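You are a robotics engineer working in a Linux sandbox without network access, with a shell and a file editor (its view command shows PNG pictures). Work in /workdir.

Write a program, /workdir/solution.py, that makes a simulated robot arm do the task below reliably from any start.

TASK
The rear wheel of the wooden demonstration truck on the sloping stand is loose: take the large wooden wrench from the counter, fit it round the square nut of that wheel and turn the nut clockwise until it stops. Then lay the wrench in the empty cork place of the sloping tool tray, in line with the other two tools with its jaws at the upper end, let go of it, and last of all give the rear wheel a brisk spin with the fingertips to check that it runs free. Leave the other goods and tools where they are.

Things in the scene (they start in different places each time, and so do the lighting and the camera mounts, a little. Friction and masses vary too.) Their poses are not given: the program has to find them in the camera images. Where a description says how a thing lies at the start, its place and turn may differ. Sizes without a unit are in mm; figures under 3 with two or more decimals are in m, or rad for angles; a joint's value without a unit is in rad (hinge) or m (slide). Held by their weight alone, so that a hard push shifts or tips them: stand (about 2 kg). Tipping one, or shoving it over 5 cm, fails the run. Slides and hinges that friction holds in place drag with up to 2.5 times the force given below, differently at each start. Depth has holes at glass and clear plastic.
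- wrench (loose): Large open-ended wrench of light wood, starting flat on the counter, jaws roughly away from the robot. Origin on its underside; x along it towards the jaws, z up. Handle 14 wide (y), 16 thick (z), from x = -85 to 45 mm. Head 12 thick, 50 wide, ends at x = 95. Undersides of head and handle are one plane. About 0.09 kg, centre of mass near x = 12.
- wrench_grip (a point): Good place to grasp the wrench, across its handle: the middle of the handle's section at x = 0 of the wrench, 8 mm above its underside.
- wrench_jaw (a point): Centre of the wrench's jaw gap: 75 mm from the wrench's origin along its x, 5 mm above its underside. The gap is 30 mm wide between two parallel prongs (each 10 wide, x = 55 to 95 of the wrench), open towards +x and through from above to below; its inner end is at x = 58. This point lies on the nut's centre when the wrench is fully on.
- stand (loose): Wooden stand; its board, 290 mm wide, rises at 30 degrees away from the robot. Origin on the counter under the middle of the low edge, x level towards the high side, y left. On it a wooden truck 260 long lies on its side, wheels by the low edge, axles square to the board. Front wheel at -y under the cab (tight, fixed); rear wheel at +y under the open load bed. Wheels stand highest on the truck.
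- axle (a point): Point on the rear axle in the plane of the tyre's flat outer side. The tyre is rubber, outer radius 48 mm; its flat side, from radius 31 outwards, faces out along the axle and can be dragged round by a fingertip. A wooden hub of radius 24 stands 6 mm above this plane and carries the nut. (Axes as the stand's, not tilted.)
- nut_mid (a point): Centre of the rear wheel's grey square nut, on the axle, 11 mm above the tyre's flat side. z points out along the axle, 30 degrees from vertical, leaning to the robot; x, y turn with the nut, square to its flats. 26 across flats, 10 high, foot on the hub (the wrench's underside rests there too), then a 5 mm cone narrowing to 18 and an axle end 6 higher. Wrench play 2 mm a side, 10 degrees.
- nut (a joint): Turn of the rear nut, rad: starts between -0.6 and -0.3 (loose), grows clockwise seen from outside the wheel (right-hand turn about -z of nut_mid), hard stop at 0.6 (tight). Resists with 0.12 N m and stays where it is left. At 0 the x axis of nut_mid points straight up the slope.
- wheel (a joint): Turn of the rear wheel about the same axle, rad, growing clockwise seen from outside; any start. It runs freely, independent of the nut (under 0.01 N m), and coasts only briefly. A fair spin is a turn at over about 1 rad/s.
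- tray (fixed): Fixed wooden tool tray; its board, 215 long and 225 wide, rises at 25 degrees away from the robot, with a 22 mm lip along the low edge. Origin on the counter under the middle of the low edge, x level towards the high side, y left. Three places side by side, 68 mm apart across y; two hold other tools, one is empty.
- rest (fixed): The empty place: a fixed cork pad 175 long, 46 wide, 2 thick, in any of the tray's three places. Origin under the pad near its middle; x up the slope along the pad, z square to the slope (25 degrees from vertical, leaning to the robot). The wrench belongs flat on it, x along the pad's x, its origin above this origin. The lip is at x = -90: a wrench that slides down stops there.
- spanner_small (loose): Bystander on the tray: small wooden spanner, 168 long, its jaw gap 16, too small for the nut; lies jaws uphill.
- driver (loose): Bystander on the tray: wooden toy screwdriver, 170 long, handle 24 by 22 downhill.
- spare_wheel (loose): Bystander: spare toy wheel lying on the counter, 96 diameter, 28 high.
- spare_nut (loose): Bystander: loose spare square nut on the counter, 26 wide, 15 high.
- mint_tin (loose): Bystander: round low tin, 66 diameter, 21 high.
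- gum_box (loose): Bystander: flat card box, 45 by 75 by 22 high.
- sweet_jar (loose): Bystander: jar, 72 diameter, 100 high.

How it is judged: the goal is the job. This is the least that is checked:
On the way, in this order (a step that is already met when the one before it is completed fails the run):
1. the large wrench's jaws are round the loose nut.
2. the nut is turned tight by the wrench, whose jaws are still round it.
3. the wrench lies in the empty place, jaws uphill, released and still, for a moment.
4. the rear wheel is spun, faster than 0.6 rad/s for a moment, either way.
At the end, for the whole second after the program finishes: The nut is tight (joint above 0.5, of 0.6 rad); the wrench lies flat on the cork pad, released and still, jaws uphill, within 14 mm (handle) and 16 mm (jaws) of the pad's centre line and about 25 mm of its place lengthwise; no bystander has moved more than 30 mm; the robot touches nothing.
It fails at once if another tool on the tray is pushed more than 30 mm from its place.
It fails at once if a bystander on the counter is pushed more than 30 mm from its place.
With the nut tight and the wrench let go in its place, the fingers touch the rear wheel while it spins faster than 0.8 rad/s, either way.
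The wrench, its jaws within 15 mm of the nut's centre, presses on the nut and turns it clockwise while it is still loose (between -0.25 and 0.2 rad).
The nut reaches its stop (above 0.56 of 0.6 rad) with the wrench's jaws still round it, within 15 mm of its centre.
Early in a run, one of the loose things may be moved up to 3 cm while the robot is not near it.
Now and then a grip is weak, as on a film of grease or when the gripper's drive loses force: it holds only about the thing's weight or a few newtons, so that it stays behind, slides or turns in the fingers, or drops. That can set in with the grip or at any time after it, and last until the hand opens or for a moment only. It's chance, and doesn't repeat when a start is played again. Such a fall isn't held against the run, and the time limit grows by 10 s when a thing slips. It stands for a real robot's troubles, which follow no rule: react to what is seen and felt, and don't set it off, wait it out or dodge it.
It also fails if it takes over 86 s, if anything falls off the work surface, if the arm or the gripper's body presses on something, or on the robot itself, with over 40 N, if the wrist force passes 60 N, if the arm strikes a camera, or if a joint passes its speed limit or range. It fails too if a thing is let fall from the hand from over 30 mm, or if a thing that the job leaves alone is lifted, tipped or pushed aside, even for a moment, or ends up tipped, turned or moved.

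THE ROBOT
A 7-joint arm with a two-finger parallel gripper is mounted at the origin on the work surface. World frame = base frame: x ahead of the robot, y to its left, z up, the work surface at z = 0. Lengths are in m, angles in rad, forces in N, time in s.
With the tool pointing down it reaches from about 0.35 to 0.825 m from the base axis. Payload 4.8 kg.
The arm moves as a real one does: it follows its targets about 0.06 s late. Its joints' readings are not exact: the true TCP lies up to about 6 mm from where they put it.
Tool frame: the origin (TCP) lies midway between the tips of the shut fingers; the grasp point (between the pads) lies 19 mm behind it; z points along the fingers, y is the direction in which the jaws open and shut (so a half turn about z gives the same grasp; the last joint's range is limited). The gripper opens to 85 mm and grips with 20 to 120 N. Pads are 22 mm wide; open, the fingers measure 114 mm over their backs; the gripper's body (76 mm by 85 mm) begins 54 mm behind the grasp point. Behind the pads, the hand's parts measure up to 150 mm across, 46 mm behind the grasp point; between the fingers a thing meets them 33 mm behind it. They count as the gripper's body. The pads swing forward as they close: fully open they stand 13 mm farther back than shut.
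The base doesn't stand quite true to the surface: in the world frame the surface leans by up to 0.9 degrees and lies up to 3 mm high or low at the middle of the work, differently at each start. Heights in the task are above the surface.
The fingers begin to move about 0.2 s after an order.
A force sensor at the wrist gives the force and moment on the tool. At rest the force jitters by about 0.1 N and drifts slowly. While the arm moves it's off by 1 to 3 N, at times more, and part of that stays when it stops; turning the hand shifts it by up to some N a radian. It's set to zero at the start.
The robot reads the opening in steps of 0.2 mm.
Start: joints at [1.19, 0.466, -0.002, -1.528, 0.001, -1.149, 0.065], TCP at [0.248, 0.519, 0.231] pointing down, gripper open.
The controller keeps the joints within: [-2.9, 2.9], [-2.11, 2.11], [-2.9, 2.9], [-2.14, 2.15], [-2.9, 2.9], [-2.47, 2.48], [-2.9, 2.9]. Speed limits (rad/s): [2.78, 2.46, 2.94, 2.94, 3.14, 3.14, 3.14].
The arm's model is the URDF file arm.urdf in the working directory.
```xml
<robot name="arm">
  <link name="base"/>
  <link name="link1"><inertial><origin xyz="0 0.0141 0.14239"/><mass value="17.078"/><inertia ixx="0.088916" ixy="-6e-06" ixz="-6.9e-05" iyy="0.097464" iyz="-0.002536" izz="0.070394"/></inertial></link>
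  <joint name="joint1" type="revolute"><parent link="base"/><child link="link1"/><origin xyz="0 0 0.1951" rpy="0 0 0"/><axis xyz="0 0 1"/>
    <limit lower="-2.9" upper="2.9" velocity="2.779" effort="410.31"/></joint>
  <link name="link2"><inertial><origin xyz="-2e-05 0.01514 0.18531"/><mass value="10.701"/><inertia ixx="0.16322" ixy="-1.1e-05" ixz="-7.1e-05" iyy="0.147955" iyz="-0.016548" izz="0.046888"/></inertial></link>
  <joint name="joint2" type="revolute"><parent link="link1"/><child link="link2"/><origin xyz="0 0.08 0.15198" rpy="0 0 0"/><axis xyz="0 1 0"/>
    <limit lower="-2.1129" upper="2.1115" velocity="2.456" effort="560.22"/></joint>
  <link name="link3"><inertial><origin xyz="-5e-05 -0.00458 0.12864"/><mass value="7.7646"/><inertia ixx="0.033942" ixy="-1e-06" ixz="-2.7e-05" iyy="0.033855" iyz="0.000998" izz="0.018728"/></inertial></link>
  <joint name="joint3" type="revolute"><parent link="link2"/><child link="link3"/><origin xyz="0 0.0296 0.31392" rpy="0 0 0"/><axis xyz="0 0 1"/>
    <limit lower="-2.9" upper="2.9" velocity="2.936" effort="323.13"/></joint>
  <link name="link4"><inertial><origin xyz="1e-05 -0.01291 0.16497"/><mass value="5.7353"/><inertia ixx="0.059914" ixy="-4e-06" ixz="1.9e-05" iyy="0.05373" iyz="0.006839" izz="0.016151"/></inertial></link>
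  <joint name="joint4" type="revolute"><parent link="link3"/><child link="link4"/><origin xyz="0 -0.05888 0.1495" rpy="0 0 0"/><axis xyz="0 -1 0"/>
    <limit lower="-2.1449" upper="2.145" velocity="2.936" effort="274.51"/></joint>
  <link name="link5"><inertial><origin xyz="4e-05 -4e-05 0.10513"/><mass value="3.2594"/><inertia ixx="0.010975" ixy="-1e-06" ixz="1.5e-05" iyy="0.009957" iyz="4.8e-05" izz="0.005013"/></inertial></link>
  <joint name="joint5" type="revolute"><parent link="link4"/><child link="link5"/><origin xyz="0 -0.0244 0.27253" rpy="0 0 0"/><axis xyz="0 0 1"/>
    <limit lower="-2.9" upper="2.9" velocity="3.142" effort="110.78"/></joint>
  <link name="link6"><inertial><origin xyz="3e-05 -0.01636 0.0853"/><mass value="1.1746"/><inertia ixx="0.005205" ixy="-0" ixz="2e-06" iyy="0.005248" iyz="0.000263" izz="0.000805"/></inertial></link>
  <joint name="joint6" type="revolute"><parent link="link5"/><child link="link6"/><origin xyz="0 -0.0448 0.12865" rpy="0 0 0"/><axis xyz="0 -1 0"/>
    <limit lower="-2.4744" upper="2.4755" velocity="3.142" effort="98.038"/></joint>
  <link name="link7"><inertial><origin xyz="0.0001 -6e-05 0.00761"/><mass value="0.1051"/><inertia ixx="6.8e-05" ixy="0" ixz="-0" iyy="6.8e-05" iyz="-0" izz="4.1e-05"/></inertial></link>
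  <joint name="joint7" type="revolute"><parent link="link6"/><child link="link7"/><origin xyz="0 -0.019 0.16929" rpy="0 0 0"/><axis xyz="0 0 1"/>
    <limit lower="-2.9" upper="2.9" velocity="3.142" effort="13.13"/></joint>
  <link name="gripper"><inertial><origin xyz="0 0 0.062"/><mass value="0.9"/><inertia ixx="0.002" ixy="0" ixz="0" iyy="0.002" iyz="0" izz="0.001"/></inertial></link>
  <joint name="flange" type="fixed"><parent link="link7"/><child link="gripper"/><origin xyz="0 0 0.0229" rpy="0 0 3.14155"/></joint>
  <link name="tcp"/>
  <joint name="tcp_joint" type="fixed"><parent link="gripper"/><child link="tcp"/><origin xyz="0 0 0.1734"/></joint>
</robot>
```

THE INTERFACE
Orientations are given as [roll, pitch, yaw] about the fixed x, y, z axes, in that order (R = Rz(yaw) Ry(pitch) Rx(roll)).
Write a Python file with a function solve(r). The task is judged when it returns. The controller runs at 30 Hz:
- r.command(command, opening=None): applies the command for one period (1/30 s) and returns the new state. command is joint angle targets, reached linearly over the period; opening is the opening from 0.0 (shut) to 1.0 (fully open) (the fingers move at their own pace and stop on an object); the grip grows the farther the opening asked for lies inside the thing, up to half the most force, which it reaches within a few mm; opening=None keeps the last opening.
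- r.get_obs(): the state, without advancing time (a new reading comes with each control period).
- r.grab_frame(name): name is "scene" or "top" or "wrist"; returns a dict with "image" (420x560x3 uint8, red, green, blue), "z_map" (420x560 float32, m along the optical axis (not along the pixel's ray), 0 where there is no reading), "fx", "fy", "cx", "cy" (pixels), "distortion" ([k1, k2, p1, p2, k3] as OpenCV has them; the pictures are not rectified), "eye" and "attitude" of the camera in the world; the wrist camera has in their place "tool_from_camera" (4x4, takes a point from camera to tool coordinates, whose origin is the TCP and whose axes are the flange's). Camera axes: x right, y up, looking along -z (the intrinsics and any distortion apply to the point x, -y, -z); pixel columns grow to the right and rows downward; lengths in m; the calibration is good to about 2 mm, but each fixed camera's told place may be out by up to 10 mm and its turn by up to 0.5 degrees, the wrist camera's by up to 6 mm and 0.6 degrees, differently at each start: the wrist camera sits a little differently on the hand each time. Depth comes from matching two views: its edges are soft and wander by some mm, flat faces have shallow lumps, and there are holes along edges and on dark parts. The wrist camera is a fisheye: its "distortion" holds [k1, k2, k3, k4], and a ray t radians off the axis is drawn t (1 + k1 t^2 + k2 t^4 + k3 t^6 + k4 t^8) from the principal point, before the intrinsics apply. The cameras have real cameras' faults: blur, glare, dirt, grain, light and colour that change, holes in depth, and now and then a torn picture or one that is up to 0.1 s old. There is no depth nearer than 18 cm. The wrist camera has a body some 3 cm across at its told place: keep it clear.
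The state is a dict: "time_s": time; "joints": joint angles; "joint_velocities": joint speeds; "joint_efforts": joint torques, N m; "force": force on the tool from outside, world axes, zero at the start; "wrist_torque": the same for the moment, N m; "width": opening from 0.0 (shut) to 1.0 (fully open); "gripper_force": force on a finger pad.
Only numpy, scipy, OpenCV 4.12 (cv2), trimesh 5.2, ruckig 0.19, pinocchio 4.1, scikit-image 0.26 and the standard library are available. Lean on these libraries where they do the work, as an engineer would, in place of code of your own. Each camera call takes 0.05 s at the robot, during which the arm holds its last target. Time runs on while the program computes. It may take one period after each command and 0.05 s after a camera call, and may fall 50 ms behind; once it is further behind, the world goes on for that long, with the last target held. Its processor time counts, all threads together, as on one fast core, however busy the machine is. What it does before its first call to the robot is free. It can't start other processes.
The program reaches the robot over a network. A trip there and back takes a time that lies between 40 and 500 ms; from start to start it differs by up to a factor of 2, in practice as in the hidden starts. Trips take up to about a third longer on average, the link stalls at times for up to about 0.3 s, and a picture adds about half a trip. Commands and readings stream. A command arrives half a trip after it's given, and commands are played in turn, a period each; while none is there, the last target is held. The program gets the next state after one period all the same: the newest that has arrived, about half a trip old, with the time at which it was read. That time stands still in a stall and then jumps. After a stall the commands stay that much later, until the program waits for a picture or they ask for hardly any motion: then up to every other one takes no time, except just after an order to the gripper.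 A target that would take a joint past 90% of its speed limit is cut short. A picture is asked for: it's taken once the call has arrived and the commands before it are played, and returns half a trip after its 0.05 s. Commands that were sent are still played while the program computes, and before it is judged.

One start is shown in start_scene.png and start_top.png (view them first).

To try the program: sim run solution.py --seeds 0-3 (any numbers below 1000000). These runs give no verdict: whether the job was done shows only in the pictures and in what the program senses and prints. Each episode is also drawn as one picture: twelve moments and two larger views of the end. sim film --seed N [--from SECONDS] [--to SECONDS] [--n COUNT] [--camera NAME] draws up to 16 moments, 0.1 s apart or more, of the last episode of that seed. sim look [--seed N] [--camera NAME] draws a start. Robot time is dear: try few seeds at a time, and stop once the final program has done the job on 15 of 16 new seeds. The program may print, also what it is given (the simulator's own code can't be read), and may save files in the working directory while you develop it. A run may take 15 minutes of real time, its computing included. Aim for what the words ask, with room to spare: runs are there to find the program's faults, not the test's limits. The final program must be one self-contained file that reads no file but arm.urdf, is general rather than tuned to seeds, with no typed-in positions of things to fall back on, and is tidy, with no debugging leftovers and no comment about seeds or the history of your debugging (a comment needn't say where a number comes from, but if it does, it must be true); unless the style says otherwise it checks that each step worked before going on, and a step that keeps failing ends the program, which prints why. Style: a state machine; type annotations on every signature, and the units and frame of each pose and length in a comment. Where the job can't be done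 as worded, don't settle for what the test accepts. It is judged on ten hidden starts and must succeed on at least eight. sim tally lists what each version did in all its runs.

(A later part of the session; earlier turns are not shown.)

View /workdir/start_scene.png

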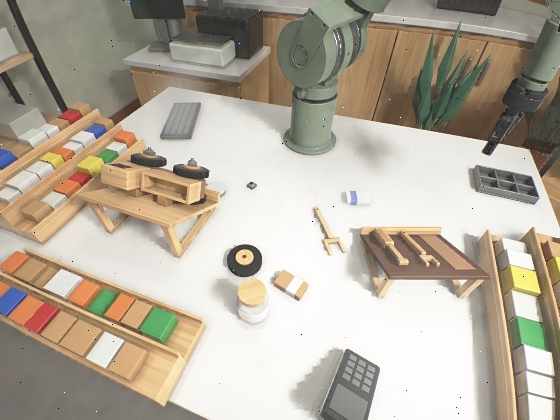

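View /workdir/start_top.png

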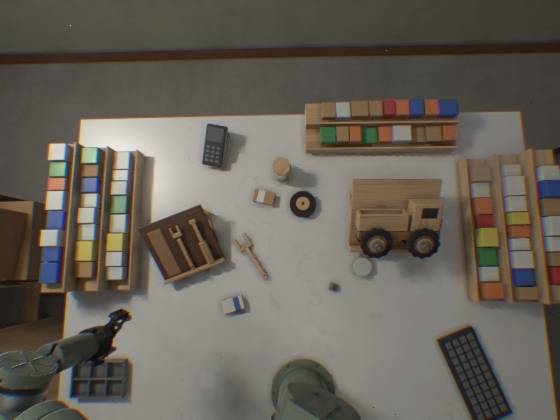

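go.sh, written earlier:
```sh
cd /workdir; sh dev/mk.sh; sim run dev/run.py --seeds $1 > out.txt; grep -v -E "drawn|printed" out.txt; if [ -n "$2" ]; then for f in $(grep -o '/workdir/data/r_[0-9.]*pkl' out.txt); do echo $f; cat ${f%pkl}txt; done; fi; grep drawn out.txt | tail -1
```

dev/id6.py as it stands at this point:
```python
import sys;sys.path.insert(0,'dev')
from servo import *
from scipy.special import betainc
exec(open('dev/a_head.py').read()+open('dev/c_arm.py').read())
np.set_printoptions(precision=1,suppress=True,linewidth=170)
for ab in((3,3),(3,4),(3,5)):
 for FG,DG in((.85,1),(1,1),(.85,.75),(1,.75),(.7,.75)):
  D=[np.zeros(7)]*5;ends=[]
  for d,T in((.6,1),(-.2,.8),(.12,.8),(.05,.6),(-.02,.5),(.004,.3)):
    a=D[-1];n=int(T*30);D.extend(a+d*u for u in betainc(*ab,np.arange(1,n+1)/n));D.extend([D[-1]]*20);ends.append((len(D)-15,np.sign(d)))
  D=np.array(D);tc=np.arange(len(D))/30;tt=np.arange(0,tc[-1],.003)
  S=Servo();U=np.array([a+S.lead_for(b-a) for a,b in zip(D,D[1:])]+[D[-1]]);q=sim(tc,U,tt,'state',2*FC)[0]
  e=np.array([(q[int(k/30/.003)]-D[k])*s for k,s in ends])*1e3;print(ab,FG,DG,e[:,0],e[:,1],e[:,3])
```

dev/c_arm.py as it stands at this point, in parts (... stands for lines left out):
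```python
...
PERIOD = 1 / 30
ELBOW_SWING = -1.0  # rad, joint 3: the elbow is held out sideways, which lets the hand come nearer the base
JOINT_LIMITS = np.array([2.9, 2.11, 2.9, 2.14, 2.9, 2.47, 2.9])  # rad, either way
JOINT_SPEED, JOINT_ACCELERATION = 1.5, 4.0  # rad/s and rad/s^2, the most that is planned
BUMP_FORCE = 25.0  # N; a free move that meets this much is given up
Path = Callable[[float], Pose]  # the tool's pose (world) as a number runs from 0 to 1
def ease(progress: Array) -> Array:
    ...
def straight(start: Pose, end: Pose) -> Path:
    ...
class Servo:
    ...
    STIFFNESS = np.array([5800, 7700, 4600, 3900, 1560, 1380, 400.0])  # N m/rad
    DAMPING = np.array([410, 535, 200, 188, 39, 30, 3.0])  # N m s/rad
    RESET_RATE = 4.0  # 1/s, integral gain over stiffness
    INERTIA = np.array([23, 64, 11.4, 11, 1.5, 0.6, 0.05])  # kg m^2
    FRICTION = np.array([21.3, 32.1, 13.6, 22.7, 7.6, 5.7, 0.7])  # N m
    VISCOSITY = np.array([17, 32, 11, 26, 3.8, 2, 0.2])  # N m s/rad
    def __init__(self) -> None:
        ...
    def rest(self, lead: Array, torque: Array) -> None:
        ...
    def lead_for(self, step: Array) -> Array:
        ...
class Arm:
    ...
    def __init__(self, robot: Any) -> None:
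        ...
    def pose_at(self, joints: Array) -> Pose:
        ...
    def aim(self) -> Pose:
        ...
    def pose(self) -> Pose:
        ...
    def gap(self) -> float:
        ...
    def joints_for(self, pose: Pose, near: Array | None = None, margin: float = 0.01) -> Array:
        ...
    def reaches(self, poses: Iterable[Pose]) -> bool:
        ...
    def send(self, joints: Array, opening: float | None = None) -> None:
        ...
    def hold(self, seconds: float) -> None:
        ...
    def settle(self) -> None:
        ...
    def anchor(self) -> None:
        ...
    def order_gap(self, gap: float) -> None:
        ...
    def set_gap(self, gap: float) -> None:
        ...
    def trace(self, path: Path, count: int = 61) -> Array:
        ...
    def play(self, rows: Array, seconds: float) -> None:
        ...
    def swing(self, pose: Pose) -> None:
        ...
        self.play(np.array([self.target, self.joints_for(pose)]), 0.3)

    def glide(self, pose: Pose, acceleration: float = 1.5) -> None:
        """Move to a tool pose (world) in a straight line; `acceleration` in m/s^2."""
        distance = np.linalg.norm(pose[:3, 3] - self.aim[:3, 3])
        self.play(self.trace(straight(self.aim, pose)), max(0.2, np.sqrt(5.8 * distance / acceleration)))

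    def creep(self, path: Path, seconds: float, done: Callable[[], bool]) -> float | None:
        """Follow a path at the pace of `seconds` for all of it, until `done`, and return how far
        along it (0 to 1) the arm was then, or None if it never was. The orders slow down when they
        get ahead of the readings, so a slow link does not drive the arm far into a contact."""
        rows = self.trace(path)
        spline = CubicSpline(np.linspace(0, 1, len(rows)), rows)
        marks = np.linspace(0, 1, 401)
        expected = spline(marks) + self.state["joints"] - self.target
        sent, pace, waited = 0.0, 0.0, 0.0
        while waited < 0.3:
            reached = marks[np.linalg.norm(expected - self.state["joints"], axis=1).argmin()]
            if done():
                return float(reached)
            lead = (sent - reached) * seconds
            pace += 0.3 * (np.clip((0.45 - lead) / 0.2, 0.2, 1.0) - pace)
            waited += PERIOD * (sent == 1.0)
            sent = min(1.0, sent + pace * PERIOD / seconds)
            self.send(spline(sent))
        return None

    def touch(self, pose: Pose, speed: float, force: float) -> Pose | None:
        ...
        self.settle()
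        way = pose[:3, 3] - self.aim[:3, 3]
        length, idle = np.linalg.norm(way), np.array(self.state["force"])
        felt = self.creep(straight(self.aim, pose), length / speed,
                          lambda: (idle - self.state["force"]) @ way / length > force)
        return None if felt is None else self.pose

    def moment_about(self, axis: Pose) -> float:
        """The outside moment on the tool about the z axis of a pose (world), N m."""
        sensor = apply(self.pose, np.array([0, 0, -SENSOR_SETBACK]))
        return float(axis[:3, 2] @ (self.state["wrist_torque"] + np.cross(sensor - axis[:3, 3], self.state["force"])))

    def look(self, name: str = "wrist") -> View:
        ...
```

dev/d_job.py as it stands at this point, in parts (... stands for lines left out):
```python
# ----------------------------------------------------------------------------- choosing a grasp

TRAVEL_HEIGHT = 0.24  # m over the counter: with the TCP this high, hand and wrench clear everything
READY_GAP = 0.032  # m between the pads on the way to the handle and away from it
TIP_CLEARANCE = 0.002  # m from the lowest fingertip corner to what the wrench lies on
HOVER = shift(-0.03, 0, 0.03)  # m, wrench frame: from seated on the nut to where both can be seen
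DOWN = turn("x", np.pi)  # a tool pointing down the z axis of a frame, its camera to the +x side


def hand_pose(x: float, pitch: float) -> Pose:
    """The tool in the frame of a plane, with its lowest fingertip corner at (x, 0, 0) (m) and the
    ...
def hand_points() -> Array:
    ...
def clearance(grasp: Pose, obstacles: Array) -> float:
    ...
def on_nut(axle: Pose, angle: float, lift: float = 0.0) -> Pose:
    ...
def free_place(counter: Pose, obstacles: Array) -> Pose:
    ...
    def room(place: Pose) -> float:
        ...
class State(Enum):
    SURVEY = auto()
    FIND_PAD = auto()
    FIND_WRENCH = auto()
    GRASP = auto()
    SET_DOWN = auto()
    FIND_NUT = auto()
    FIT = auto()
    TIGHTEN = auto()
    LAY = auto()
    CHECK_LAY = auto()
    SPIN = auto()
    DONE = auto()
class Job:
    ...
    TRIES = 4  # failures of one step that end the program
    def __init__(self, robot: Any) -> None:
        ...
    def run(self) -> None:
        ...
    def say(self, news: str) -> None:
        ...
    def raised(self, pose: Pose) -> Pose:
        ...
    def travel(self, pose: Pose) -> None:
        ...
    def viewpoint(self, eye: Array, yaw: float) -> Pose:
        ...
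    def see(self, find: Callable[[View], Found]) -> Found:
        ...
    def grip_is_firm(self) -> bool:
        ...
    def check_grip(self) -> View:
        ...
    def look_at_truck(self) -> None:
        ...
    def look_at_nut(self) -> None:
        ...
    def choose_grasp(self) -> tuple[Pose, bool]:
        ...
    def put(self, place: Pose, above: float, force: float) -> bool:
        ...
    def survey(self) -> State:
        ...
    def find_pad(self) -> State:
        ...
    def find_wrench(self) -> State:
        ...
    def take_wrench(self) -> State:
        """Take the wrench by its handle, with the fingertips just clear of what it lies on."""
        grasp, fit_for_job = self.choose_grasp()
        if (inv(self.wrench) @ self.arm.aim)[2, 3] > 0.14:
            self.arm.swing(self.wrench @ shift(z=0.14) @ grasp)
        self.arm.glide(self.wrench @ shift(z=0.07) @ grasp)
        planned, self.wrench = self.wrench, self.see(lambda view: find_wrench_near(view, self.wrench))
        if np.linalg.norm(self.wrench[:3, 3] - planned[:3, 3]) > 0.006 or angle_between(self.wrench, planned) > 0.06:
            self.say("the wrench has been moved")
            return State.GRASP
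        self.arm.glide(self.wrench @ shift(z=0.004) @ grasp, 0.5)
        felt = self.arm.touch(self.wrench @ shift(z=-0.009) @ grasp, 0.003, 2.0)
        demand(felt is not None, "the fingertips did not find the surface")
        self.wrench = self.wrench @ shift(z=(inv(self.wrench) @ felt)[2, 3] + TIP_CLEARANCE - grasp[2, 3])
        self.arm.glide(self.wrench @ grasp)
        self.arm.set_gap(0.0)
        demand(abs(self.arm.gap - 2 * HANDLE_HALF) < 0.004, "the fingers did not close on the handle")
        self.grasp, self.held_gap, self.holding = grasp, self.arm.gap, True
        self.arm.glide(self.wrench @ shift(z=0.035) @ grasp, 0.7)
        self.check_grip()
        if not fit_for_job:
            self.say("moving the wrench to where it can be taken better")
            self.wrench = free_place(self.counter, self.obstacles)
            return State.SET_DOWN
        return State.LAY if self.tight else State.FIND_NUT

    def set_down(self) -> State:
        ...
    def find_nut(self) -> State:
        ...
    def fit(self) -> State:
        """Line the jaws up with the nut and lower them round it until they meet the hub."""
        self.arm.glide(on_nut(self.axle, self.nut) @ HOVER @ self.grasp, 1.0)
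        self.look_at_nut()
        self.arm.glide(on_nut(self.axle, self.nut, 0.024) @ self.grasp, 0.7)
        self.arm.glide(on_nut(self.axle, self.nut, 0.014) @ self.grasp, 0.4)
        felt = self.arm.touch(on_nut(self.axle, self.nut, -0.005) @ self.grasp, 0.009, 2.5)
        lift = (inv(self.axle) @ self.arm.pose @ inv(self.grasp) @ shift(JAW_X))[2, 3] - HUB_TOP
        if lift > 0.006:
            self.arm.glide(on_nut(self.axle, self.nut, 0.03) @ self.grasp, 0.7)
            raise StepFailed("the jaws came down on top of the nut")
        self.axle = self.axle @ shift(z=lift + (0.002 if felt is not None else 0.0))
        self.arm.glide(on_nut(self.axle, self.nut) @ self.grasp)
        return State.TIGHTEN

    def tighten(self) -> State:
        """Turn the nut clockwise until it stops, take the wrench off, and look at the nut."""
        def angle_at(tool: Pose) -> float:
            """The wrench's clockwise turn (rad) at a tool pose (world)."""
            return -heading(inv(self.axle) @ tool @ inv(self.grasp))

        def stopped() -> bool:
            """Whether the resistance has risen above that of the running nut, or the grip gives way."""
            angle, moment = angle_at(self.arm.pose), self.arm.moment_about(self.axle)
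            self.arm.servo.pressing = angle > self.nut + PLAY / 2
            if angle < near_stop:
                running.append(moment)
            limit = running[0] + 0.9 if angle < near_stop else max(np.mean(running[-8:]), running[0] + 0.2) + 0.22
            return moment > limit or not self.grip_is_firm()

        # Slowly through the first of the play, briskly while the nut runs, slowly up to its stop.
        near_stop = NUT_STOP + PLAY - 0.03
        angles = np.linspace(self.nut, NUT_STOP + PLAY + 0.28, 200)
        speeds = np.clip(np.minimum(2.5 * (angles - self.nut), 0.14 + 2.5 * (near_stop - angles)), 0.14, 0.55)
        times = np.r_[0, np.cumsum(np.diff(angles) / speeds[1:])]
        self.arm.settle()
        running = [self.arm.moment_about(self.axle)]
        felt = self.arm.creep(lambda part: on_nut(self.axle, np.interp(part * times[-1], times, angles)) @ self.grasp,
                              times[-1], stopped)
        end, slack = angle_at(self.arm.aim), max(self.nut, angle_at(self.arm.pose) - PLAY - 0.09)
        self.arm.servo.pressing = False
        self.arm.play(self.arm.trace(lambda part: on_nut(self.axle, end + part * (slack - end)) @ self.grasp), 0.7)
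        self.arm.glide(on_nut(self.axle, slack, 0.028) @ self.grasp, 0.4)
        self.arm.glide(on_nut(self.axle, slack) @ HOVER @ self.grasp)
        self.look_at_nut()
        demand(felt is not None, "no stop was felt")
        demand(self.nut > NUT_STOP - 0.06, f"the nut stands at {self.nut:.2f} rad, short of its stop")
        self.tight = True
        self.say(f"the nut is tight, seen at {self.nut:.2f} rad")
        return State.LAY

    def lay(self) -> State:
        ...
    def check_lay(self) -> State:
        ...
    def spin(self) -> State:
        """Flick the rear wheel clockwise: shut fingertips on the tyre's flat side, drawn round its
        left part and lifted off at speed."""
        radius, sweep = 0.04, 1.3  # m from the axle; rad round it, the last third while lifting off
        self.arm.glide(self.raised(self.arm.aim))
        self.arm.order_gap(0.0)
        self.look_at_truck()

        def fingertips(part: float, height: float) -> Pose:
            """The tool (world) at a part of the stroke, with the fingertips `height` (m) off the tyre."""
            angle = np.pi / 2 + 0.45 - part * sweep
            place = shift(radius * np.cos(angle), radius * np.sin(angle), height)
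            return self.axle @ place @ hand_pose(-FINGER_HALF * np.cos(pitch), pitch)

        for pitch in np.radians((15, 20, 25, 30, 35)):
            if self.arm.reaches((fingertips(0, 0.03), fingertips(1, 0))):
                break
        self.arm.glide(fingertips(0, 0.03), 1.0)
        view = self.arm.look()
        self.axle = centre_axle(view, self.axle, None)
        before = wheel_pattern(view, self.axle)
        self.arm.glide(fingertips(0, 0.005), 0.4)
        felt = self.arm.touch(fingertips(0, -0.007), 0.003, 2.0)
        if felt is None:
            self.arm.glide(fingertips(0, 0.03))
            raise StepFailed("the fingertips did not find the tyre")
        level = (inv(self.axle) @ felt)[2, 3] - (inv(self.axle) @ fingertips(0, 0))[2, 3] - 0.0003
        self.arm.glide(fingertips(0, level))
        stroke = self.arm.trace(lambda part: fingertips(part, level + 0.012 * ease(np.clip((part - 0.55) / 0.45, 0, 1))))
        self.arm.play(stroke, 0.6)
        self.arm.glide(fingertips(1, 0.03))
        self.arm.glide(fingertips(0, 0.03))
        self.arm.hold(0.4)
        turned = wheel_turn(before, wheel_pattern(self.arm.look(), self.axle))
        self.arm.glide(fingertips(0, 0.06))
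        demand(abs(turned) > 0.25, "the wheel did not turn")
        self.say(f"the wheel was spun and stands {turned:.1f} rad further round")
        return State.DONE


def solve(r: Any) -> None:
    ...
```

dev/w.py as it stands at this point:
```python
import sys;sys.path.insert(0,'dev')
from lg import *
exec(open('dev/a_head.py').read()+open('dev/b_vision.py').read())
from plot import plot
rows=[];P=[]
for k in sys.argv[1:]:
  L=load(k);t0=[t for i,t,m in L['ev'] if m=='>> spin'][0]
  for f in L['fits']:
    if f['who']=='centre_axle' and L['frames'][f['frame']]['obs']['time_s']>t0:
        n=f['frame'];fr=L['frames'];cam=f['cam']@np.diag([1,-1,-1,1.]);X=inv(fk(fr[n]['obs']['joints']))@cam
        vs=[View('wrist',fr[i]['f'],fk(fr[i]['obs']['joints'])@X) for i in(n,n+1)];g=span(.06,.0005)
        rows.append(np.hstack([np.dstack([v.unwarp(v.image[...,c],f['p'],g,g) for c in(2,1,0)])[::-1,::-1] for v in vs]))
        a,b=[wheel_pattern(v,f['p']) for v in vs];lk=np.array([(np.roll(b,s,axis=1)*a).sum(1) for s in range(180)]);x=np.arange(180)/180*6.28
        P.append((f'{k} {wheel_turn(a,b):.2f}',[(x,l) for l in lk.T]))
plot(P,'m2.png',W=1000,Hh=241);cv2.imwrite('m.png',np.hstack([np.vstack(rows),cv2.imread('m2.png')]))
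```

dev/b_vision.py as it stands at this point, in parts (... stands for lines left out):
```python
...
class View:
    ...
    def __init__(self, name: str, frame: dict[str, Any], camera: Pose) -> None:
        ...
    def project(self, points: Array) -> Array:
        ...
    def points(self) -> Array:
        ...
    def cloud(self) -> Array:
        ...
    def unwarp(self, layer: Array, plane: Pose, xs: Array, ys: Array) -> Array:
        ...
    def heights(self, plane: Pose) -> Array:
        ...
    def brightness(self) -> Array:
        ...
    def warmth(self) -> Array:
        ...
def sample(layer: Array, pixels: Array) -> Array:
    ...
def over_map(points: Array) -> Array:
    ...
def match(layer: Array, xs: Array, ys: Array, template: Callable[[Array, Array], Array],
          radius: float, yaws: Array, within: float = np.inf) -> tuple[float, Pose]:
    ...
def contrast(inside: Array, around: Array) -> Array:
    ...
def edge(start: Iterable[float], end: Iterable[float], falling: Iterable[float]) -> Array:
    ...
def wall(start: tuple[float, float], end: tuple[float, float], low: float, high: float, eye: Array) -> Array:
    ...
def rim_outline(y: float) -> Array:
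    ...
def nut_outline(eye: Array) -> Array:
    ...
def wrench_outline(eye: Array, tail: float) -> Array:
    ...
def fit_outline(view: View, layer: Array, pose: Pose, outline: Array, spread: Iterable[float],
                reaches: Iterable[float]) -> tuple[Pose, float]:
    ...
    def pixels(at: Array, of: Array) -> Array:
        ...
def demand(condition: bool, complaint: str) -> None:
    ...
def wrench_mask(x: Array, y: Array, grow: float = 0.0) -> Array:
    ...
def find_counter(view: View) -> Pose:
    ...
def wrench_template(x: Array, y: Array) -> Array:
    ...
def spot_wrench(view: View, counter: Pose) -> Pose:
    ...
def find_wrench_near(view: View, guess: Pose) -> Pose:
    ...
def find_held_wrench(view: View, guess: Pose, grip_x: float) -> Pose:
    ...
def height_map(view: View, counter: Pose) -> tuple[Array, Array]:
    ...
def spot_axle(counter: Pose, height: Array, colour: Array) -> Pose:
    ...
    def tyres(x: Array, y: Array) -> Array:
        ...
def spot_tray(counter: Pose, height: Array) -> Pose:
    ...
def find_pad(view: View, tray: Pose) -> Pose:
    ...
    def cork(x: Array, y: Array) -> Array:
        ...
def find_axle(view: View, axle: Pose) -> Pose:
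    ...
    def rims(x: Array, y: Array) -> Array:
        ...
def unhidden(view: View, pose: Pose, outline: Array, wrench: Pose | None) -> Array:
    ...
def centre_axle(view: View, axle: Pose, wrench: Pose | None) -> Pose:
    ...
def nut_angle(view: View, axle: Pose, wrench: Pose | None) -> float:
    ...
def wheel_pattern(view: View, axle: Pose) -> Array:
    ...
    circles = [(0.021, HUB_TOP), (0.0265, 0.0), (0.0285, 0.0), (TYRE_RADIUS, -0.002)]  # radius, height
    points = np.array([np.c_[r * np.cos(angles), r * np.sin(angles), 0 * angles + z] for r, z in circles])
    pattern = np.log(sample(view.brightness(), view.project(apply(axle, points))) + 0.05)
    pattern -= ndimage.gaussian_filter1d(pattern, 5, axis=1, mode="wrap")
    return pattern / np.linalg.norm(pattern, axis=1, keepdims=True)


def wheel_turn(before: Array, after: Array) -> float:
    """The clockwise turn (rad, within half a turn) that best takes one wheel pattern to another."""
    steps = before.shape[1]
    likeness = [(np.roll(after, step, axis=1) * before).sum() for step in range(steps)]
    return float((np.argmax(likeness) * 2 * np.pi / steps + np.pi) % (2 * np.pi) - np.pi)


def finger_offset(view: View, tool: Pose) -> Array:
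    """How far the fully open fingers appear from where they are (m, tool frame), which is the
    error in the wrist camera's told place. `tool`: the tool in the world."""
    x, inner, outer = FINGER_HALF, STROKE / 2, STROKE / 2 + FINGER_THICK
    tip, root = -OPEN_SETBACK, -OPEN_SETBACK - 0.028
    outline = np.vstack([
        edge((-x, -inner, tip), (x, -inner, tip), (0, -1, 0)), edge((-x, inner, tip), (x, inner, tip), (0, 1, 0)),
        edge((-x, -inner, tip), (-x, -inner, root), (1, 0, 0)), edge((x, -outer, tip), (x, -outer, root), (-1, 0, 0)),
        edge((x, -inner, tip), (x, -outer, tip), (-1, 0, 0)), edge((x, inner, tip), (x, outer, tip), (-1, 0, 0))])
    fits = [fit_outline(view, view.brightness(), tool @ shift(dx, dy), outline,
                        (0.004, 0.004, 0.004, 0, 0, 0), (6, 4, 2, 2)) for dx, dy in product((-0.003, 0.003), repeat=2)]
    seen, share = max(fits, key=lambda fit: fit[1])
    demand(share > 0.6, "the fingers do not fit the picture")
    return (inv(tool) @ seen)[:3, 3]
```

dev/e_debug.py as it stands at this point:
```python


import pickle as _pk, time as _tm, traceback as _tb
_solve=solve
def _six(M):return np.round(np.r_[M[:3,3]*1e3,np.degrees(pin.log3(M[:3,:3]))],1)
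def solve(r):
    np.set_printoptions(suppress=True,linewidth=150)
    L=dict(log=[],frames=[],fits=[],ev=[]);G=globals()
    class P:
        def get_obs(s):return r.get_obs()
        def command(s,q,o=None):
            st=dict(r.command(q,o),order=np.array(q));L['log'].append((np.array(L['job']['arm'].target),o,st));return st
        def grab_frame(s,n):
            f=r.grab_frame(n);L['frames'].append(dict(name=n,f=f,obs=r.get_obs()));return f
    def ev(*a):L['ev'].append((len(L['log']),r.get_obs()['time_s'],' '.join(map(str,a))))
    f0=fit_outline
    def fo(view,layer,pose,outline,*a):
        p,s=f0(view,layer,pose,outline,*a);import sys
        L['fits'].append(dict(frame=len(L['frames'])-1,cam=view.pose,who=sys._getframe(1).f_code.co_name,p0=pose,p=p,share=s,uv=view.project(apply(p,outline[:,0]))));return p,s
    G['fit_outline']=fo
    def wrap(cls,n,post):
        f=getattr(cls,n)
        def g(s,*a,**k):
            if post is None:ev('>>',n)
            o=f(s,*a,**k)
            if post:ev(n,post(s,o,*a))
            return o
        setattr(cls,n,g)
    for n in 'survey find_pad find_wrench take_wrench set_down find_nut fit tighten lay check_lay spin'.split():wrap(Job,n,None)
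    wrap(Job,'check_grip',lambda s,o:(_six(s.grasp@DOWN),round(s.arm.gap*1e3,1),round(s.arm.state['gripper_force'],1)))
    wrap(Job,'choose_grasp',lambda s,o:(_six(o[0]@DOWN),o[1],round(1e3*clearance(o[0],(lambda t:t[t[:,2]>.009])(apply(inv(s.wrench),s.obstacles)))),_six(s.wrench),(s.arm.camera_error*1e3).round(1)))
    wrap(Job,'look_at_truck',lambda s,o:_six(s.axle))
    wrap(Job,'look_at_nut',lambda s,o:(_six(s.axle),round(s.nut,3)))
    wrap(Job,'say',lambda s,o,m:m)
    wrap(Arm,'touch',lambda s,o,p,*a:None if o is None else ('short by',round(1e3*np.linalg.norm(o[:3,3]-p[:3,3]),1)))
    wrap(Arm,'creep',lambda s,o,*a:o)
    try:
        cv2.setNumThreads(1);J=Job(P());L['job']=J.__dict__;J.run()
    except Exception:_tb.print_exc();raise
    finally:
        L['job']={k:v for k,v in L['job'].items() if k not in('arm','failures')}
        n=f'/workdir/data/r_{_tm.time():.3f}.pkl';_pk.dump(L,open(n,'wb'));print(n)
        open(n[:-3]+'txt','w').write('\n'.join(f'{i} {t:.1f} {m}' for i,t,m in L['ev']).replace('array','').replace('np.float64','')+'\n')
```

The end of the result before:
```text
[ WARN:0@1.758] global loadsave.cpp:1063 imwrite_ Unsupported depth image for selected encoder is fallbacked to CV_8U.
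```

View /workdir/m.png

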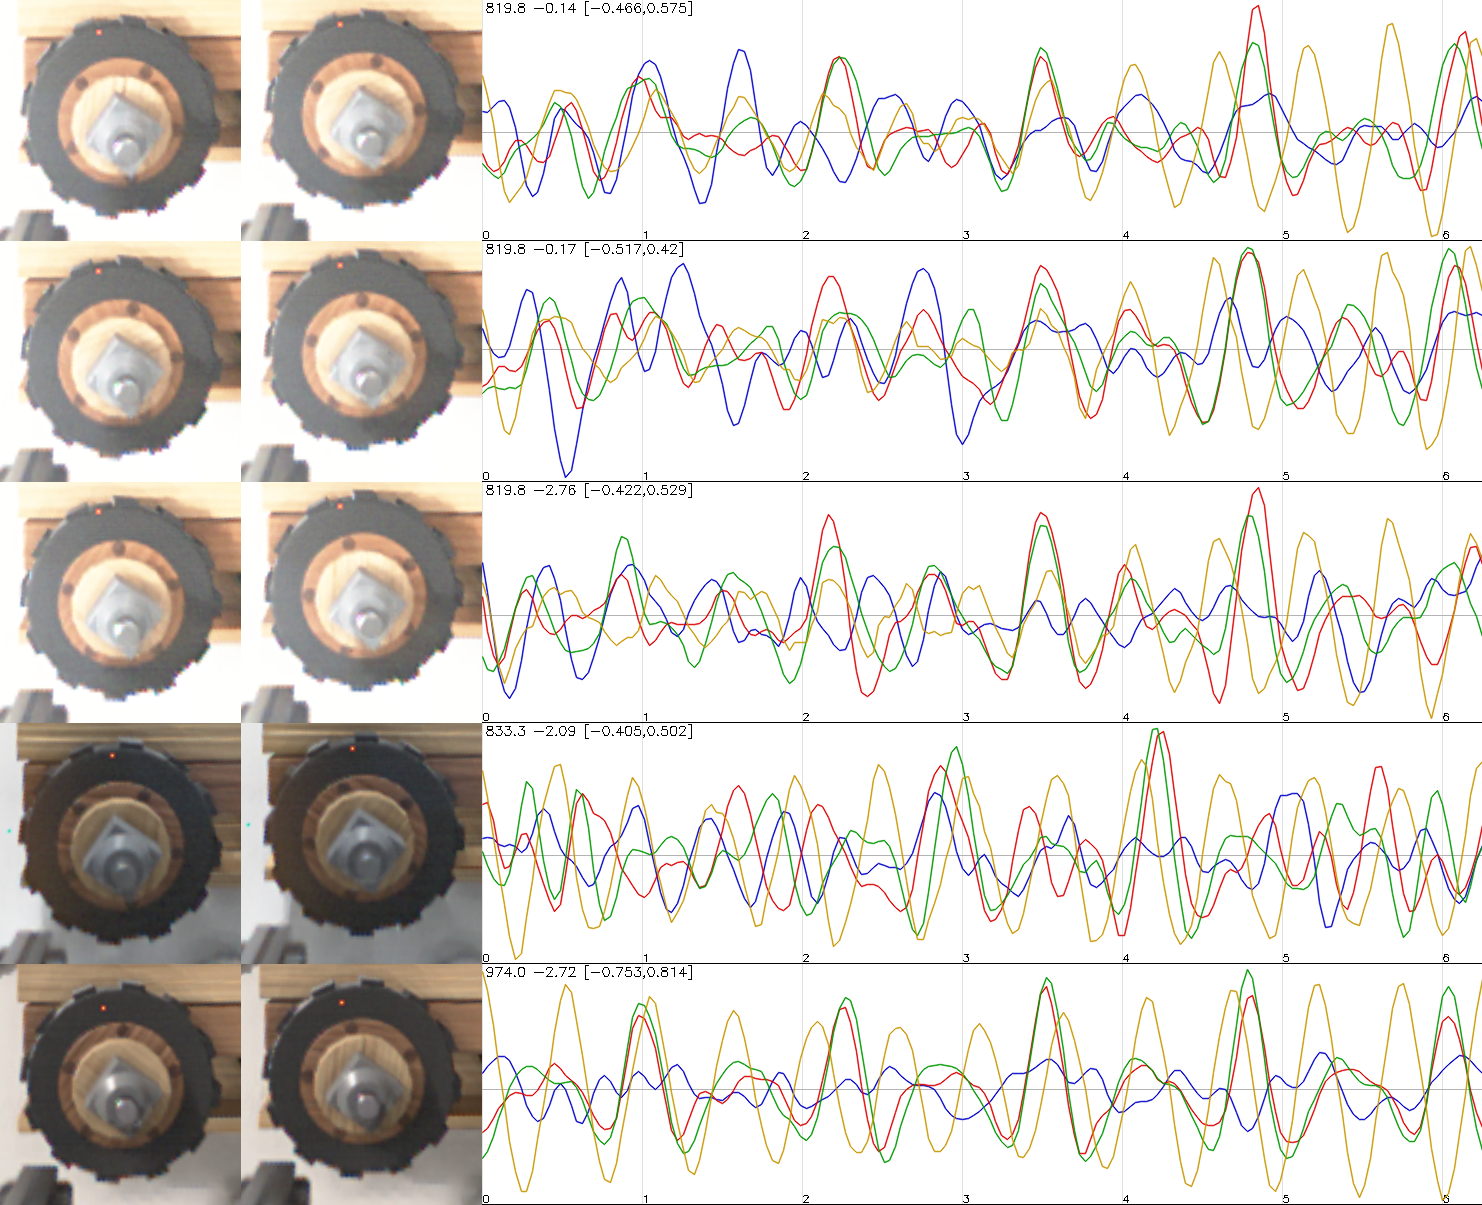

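```bash
cd /workdir; python3 - <<'E'
s=open('dev/c_arm.py').read()
a=s.index("    def creep(");b=s.index("    def moment_about")
s=s[:a]+'''    def creep(self, path: Path, seconds: float, done: Callable[[], bool], steering: float = 0.0) -> bool:
        """Follow a path at the pace of `seconds` for all of it until `done`; False if it never is.

        The orders slow down when they get ahead of the readings, so a slow link does not drive the
        arm far into a contact. `steering` (1/s) is the rate at which straying from the path is corrected.
        """
        rows = self.trace(path)
        spline = CubicSpline(np.linspace(0, 1, len(rows)), rows)
        marks = np.linspace(0, 1, 601)
        expected = spline(marks)
        sent, pace, waited, trim = 0.0, 0.0, 0.0, np.zeros(7)
        while waited < 0.3:
            if done():
                return True
            nearest = np.linalg.norm(expected - self.state["joints"], axis=1).argmin()
            trim = np.clip(trim + steering * PERIOD * (expected[nearest] - self.state["joints"]), -0.012, 0.012)
            ahead = (sent - marks[nearest]) * seconds
            pace += 0.3 * (np.clip((0.45 - ahead) / 0.2, 0.2, 1.0) - pace)
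            waited += PERIOD * (sent == 1.0)
            sent = min(1.0, sent + pace * PERIOD / seconds)
            self.send(spline(sent) + trim)
        return False

    def touch(self, pose: Pose, speed: float, force: float) -> Pose | None:
        """Creep at `speed` (m/s) towards a tool pose (world) until something pushes back with
        `force` (N). Returns the tool pose (world) read at that moment, or None if nothing did."""
        self.settle()
        way = pose[:3, 3] - self.aim[:3, 3]
        length, idle = np.linalg.norm(way), np.array(self.state["force"])
        felt = self.creep(straight(self.aim, pose), length / speed,
                          lambda: (idle - self.state["force"]) @ way / length > force)
        return self.pose if felt else None

    def ease_off(self, pose: Pose) -> None:
        """From a touch, back away to a tool pose (world) a few mm off, and make sure of being there."""
        self.servo.pressing = True
        self.glide(pose)
        self.servo.pressing = False
        for _ in range(4):
            self.settle()
            if abs((inv(pose) @ self.pose)[2, 3]) < 0.0008:
                break
            self.glide(pose)

'''+s[b:]
open('dev/c_arm.py','w').write(s)
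s=open('dev/d_job.py').read()
s=s.replace("            self.arm.servo.pressing = angle > self.nut + PLAY / 2\n","").replace("        self.arm.servo.pressing = False\n","")
s=s.replace("times[-1], stopped)","times[-1], stopped, steering=2.0)").replace("demand(felt is not None, \"no stop","demand(felt, \"no stop")
s=s.replace("        self.arm.glide(self.wrench @ grasp)\n","        self.arm.ease_off(self.wrench @ grasp)\n")
s=s.replace("        self.arm.glide(on_nut(self.axle, self.nut) @ self.grasp)\n","        self.arm.ease_off(on_nut(self.axle, self.nut) @ self.grasp)\n")
s=s.replace("        self.arm.settle()\n        running","        running")
s=s.replace("TIP_CLEARANCE = 0.002 ","TIP_CLEARANCE = 0.0025 ").replace("self.wrench @ shift(z=0.004) @ grasp, 0.5","self.wrench @ shift(z=0.0045) @ grasp, 0.5")
s=s.replace("""        turned = wheel_turn(before, wheel_pattern(self.arm.look(), self.axle))
""","""        after = self.see(lambda view: wheel_pattern(view, centre_axle(view, self.axle, None)))
""").replace("""        demand(abs(turned) > 0.25, "the wheel did not turn")
        self.say(f"the wheel was spun and stands {turned:.1f} rad further round")
""","""        demand(likeness(before, after) < 0.7, "the wheel's markings have not moved")
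""")
s=s.replace("fingertips(0, 0.005), 0.4","fingertips(0, 0.006), 0.4")
open('dev/d_job.py','w').write(s)
s=open('dev/b_vision.py').read()
a=s.index("def wheel_turn(");b=s.index("def finger_offset")
s=s[:a]+'''def likeness(before: Array, after: Array) -> float:
    """Correlation of two wheel patterns: near 1 if the wheel has not turned."""
    return max(float((np.roll(after, step, axis=1) * before).sum(1).mean()) for step in (-1, 0, 1))


'''+s[b:]
open('dev/b_vision.py','w').write(s)
s=open('dev/e_debug.py').read()
s=s.replace("    wrap(Arm,'creep',lambda s,o,*a:o)\n","""    wrap(Arm,'ease_off',lambda s,o,p:_six(inv(p)@s.pose)[:3])
    l0=likeness
    def lk(a,b):
        o=l0(a,b);ev('likeness',round(o,2));return o
    G['likeness']=lk
""")
open('dev/e_debug.py','w').write(s)
E
sh dev/go.sh 4 v; sh dev/go.sh 6-9 v
```

```text
seed 4: ran (73.98 s, 0.9 s of it while the program computed)
  peaks (forces smoothed over 0.04 s; joint_speed as a share of its limit): {'wrist_N': 29.0, 'joint_speed': 0.56}
     28.7 s  the nut is tight, seen at 0.59 rad
     35.2 s  LAY failed: the hand bumped into something
     62.8 s  the wrench lies -7 mm along and 2 mm across from its place
     72.6 s  done: the nut is tight, the wrench is in its place and the wheel runs free
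    /workdir/data/r_1799219268.847.pkl
1 run
/workdir/data/r_1799219268.847.pkl
0 0.0 >> survey
11 1.0 >> find_pad
57 2.9 >> find_wrench
101 4.8 >> take_wrench
101 4.8 choose_grasp (([ 8. ,  0. ,  5.3, -0. , 15. ,  0. ]), True, 44, ([588.2,   4.8,   5.5,  -0.3,   0.5,  -2. ]), ([0.7, 0.8, 2.8]))
277 10.9 touch ('short by', (5.0))
312 12.1 ease_off [ 0.3 -0.3  0.2]
359 13.8 check_grip (([ 8.2,  0.7,  5.5,  0. , 15.5, -0.4]), 12.2, 58.7)
359 13.8 >> find_nut
428 16.4 look_at_truck [ 527.7 -293.8  155.6   -2.1  -29.2   -6.6]
434 16.8 check_grip (([ 8.5,  0.7,  5.9,  0. , 15.2, -0.4]), 12.2, 58.7)
434 16.8 >> fit
488 18.8 check_grip (([ 8.4,  0.8,  5.9,  0. , 15.3, -0.5]), 12.2, 58.7)
488 18.8 look_at_nut (([ 529.2, -294.2,  156.5,   -2.1,  -29.2,   -6.6]), -0.379)
581 21.9 touch ('short by', (4.0))
598 22.5 ease_off [-1.2 -1.  -0.6]
598 22.5 >> tighten
780 28.7 check_grip (([ 8.6,  0.8,  6. , -0. , 15.4, -0.3]), 12.2, 58.9)
780 28.7 look_at_nut (([ 529.7, -293.8,  157.9,   -2.1,  -29.2,   -6.6]), 0.588)
780 28.7 say the nut is tight, seen at 0.59 rad
780 28.7 >> lay
871 31.9 check_grip (([ 8.9,  0.1,  6.6,  0.1, 14.4, -0.9]), 12.2, 58.9)
965 35.1 touch ('short by', (2.1))
968 35.2 say LAY failed: the hand bumped into something
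968 35.2 >> set_down
1179 42.2 touch ('short by', (2.6))
1216 43.4 >> find_wrench
1272 45.7 >> take_wrench
1272 45.7 choose_grasp (([ 8. ,  0. ,  5.3, -0. , 15. ,  0. ]), True, 47, ([588.5,   2.3,   5.2,  -0.3,   0.5,  -2.6]), ([0.7, 0.8, 2.8]))
1451 52.0 touch ('short by', (5.2))
1486 53.1 ease_off [ 0.3 -0.3  0.2]
1534 54.9 check_grip (([ 8.3,  0.7,  5.6,  0. , 15.2, -0.4]), 12.2, 58.8)
1534 54.9 >> lay
1629 58.4 check_grip (([ 8.7,  0.2,  6.3,  0.1, 14.2, -1. ]), 12.2, 58.8)
1711 61.1 touch ('short by', (2.8))
1747 62.3 >> check_lay
1755 62.8 say the wrench lies -7 mm along and 2 mm across from its place
1755 62.8 >> spin
1825 65.4 look_at_truck [ 529.6 -292.9  156.9   -2.2  -29.3   -6.8]
1952 69.8 touch ('short by', (6.9))
2030 72.6 likeness 0.22
2030 72.6 say done: the nut is tight, the wrench is in its place and the wheel runs free
seed 4 drawn, picture: /workdir/pics/film_18_4.png
seed 6: ran (48.84 s, 0.66 s of it while the program computed)
  peaks (forces smoothed over 0.04 s; joint_speed as a share of its limit): {'wrist_N': 27.03, 'joint_speed': 0.5}
      7.0 s  the wrench has been moved
     30.3 s  the nut is tight, seen at 0.62 rad
     37.7 s  the wrench lies -8 mm along and -0 mm across from its place
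     47.5 s  done: the nut is tight, the wrench is in its place and the wheel runs free
    /workdir/data/r_1799219421.668.pkl
seed 7: ran (48.04 s, 0.84 s of it while the program computed)
  peaks (forces smoothed over 0.04 s; joint_speed as a share of its limit): {'wrist_N': 26.31, 'joint_speed': 0.52}
     29.4 s  the nut is tight, seen at 0.61 rad
     37.1 s  the wrench lies -7 mm along and -0 mm across from its place
     46.6 s  done: the nut is tight, the wrench is in its place and the wheel runs free
    /workdir/data/r_1799219416.434.pkl
seed 8: ran (60.52 s, 0.7 s of it while the program computed)
  peaks (forces smoothed over 0.04 s; joint_speed as a share of its limit): {'wrist_N': 14.11, 'joint_speed': 0.53}
     31.8 s  the nut is tight, seen at 0.61 rad
     39.5 s  the wrench lies -7 mm along and -1 mm across from its place
     49.7 s  SPIN failed: the wheel's markings have not moved
     59.1 s  done: the nut is tight, the wrench is in its place and the wheel runs free
    /workdir/data/r_1799219452.391.pkl
seed 9: ran (48.68 s, 0.69 s of it while the program computed)
  peaks (forces smoothed over 0.04 s; joint_speed as a share of its limit): {'wrist_N': 29.71, 'joint_speed': 0.5}
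     29.9 s  the nut is tight, seen at 0.61 rad
     37.6 s  the wrench lies -9 mm along and -1 mm across from its place
     47.3 s  done: the nut is tight, the wrench is in its place and the wheel runs free
    /workdir/data/r_1799219416.419.pkl
4 run
/workdir/data/r_1799219421.668.pkl
0 0.0 >> survey
10 0.9 >> find_pad
60 3.0 >> find_wrench
105 4.8 >> take_wrench
105 4.8 choose_grasp (([ 8. ,  0. ,  5.3, -0. , 15. ,  0. ]), True, 64, ([424.9,  20. ,   5.6,   0.4,   0.5,  33.4]), ([-0.5,  2.7, -6. ]))
164 7.0 say the wrench has been moved
164 7.0 >> take_wrench
164 7.0 choose_grasp (([ 8. ,  0. ,  5.3, -0. , 15. ,  0. ]), True, 76, ([407.4,  10.1,   5.8,   0.4,   0.5,  33.5]), ([-0.5,  2.7, -6. ]))
300 11.7 touch ('short by', (6.1))
321 12.4 ease_off [-0.5 -0.5 -0.8]
369 14.2 check_grip (([ 7.9,  0.2,  6.4,  0. , 13.6, -0.1]), 12.2, 58.6)
369 14.2 >> find_nut
435 16.9 look_at_truck [ 594.3 -166.3  154.3   -0.4  -29.3   -1.9]
440 17.4 check_grip (([ 8.4,  0.3,  6.9,  0. , 13.3, -0.4]), 12.2, 58.6)
440 17.4 >> fit
501 19.6 check_grip (([ 8.2,  0.2,  7. ,  0. , 13.6, -0.2]), 12.2, 58.6)
501 19.6 look_at_nut (([ 594.6, -166.4,  154.5,   -0.4,  -29.3,   -1.9]), -0.478)
603 23.0 touch ('short by', (2.8))
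620 23.5 ease_off [-1.3 -1.2 -0.7]
620 23.5 >> tighten
819 30.3 check_grip (([ 8.4,  0.2,  7. , -0. , 14.1, -0.1]), 12.2, 59.5)
819 30.3 look_at_nut (([ 595.4, -167.1,  154.7,   -0.4,  -29.3,   -1.9]), 0.622)
819 30.3 say the nut is tight, seen at 0.62 rad
819 30.3 >> lay
902 33.3 check_grip (([ 8.5, -0.1,  7.3, -0. , 13.5, -0.3]), 12.2, 59.5)
974 35.7 touch ('short by', (4.1))
1009 36.9 >> check_lay
1023 37.7 say the wrench lies -8 mm along and -0 mm across from its place
1023 37.7 >> spin
1087 40.0 look_at_truck [ 594.1 -166.9  154.3   -0.4  -29.3   -2. ]
1221 44.7 touch ('short by', (7.0))
1298 47.5 likeness 0.23
1298 47.5 say done: the nut is tight, the wrench is in its place and the wheel runs free
/workdir/data/r_1799219416.434.pkl
0 0.0 >> survey
10 1.0 >> find_pad
58 3.0 >> find_wrench
96 4.7 >> take_wrench
96 4.7 choose_grasp (([ 8. ,  0. ,  5.3, -0. , 15. ,  0. ]), True, 33, ([556.7,  64.6,   2.8,   0.4,  -0.2, -20.2]), ([-0.6, -0.9, -2.9]))
258 10.2 touch ('short by', (6.0))
300 11.7 ease_off [-0.2  0.2  0.7]
348 13.4 check_grip (([ 7.6,  0.4,  5.5,  0.1, 15.1, -0.3]), 12.2, 58.6)
348 13.4 >> find_nut
419 16.1 look_at_truck [ 577.1 -226.5  149.9   -0.8  -30.1   -4.3]
424 16.4 check_grip (([ 8. ,  0.4,  5.8,  0.1, 14.4, -0.6]), 12.2, 58.6)
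424 16.4 >> fit
476 18.3 check_grip (([ 7.7,  0.5,  5.9,  0.1, 14.9, -0.6]), 12.2, 58.6)
476 18.3 look_at_nut (([ 577.6, -226.1,  150.2,   -0.8,  -30.1,   -4.3]), -0.339)
570 21.5 touch ('short by', (3.8))
591 22.2 ease_off [-1.3 -0.7 -0.7]
591 22.2 >> tighten
804 29.4 check_grip (([ 7.4,  0.6,  5.7,  0.1, 15.8, -0.5]), 12.2, 59.4)
804 29.4 look_at_nut (([ 577.2, -226.6,  150.9,   -0.8,  -30.1,   -4.3]), 0.611)
804 29.4 say the nut is tight, seen at 0.61 rad
804 29.4 >> lay
892 32.5 check_grip (([ 7.7,  0.3,  6.3,  0.1, 14.7, -1.2]), 12.2, 59.4)
980 35.5 touch ('short by', (2.3))
1015 36.7 >> check_lay
1024 37.1 say the wrench lies -7 mm along and -0 mm across from its place
1024 37.1 >> spin
1086 39.5 look_at_truck [ 575.8 -226.1  149.8   -1.   -30.1   -5.3]
1214 43.9 touch ('short by', (7.6))
1291 46.6 likeness 0.26
1291 46.6 say done: the nut is tight, the wrench is in its place and the wheel runs free
/workdir/data/r_1799219452.391.pkl
0 0.0 >> survey
11 0.9 >> find_pad
60 3.0 >> find_wrench
94 4.6 >> take_wrench
94 4.6 choose_grasp (([ 8. ,  0. ,  5.3, -0. , 15. ,  0. ]), True, 85, ([500.1,  37.4,   1.4,  -0.6,  -0. , -40.4]), ([-0.7, -1.1, -2.5]))
263 10.4 touch ('short by', (5.9))
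320 12.3 ease_off [-0.1  0.9  0.3]
367 14.1 check_grip (([ 8.1, -0.2,  6.2, -0.1, 14.1,  0.1]), 12.2, 58.6)
367 14.1 >> find_nut
445 17.0 look_at_truck [ 454.7 -241.   152.8    0.6  -29.6    4.6]
450 17.4 check_grip (([ 8.5, -0.2,  6.8, -0.1, 13.8, -0.1]), 12.2, 58.5)
450 17.4 >> fit
525 20.1 check_grip (([ 8.5,  0.2,  6.9, -0.1, 14.4, -0.3]), 12.2, 58.6)
525 20.1 look_at_nut (([ 455.1, -240.1,  153.1,    0.6,  -29.6,    4.6]), -0.51)
631 23.6 touch ('short by', (2.5))
650 24.3 ease_off [-0.5 -0.7 -0.5]
650 24.3 >> tighten
869 31.8 check_grip (([ 9. , -0.2,  7.8, -0.1, 13.8, -0.4]), 12.2, 58.9)
869 31.8 look_at_nut (([ 455.7, -240.3,  152.8,    0.6,  -29.6,    4.6]), 0.611)
869 31.8 say the nut is tight, seen at 0.61 rad
869 31.8 >> lay
966 35.3 check_grip (([ 9.4, -0.6,  8.4, -0. , 13. , -0.6]), 12.2, 58.9)
1041 37.8 touch ('short by', (3.8))
1077 39.0 >> check_lay
1087 39.5 say the wrench lies -7 mm along and -1 mm across from its place
1087 39.5 >> spin
1159 42.3 look_at_truck [ 455.4 -241.4  152.8    0.5  -29.6    3.9]
1289 46.9 touch ('short by', (7.1))
1367 49.7 likeness 0.86
1367 49.7 say SPIN failed: the wheel's markings have not moved
1367 49.7 >> spin
1416 51.6 look_at_truck [ 455.8 -241.9  152.9    0.4  -29.6    3.8]
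1547 56.3 touch ('short by', (6.8))
1625 59.1 likeness 0.0
1625 59.1 say done: the nut is tight, the wrench is in its place and the wheel runs free
/workdir/data/r_1799219416.419.pkl
0 0.0 >> survey
10 0.8 >> find_pad
56 2.6 >> find_wrench
99 4.3 >> take_wrench
99 4.3 choose_grasp (([ 8. ,  0. ,  5.3, -0. , 15. ,  0. ]), True, 40, ([410.2, 161.7,   1.4,  -0.4,   0.1,  34. ]), ([-0.2,  3.3, -3. ]))
260 9.9 touch ('short by', (6.4))
292 10.9 ease_off [ 0.6 -0.4 -0.1]
348 13.0 check_grip (([ 9. , -0.3,  6. , -0. , 14.3,  0.1]), 12.2, 58.6)
348 13.0 >> find_nut
422 15.7 look_at_truck [ 532.9 -152.2  154.6    0.7  -29.9    4.9]
426 16.0 check_grip (([ 9.1, -0.4,  6.5, -0.1, 14. ,  0. ]), 12.2, 58.6)
426 16.0 >> fit
494 18.4 check_grip (([ 9.1, -0.2,  6.7, -0.1, 14.4, -0. ]), 12.2, 58.6)
494 18.4 look_at_nut (([ 531.7, -151.8,  153.9,    0.7,  -29.9,    4.9]), -0.423)
595 21.8 touch ('short by', (2.5))
631 22.9 ease_off [1.5 0.1 0. ]
631 22.9 >> tighten
835 29.9 check_grip (([ 8.8, -0.4,  7.1, -0.1, 14.6, -0.1]), 12.2, 59.0)
835 29.9 look_at_nut (([ 533.7, -152.1,  154.4,    0.7,  -29.9,    4.9]), 0.612)
835 29.9 say the nut is tight, seen at 0.61 rad
835 29.9 >> lay
914 32.7 check_grip (([ 9.2, -0.1,  6.8, -0.1, 14.6, -0.4]), 12.2, 59.0)
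1005 35.8 touch ('short by', (1.8))
1040 36.9 >> check_lay
1052 37.6 say the wrench lies -9 mm along and -1 mm across from its place
1052 37.6 >> spin
1122 40.1 look_at_truck [ 534.6 -152.1  154.5    0.6  -29.9    4.3]
1249 44.5 touch ('short by', (6.9))
1328 47.3 likeness 0.14
1328 47.3 say done: the nut is tight, the wrench is in its place and the wheel runs free
seed 9 drawn, picture: /workdir/pics/film_22_9.png
```

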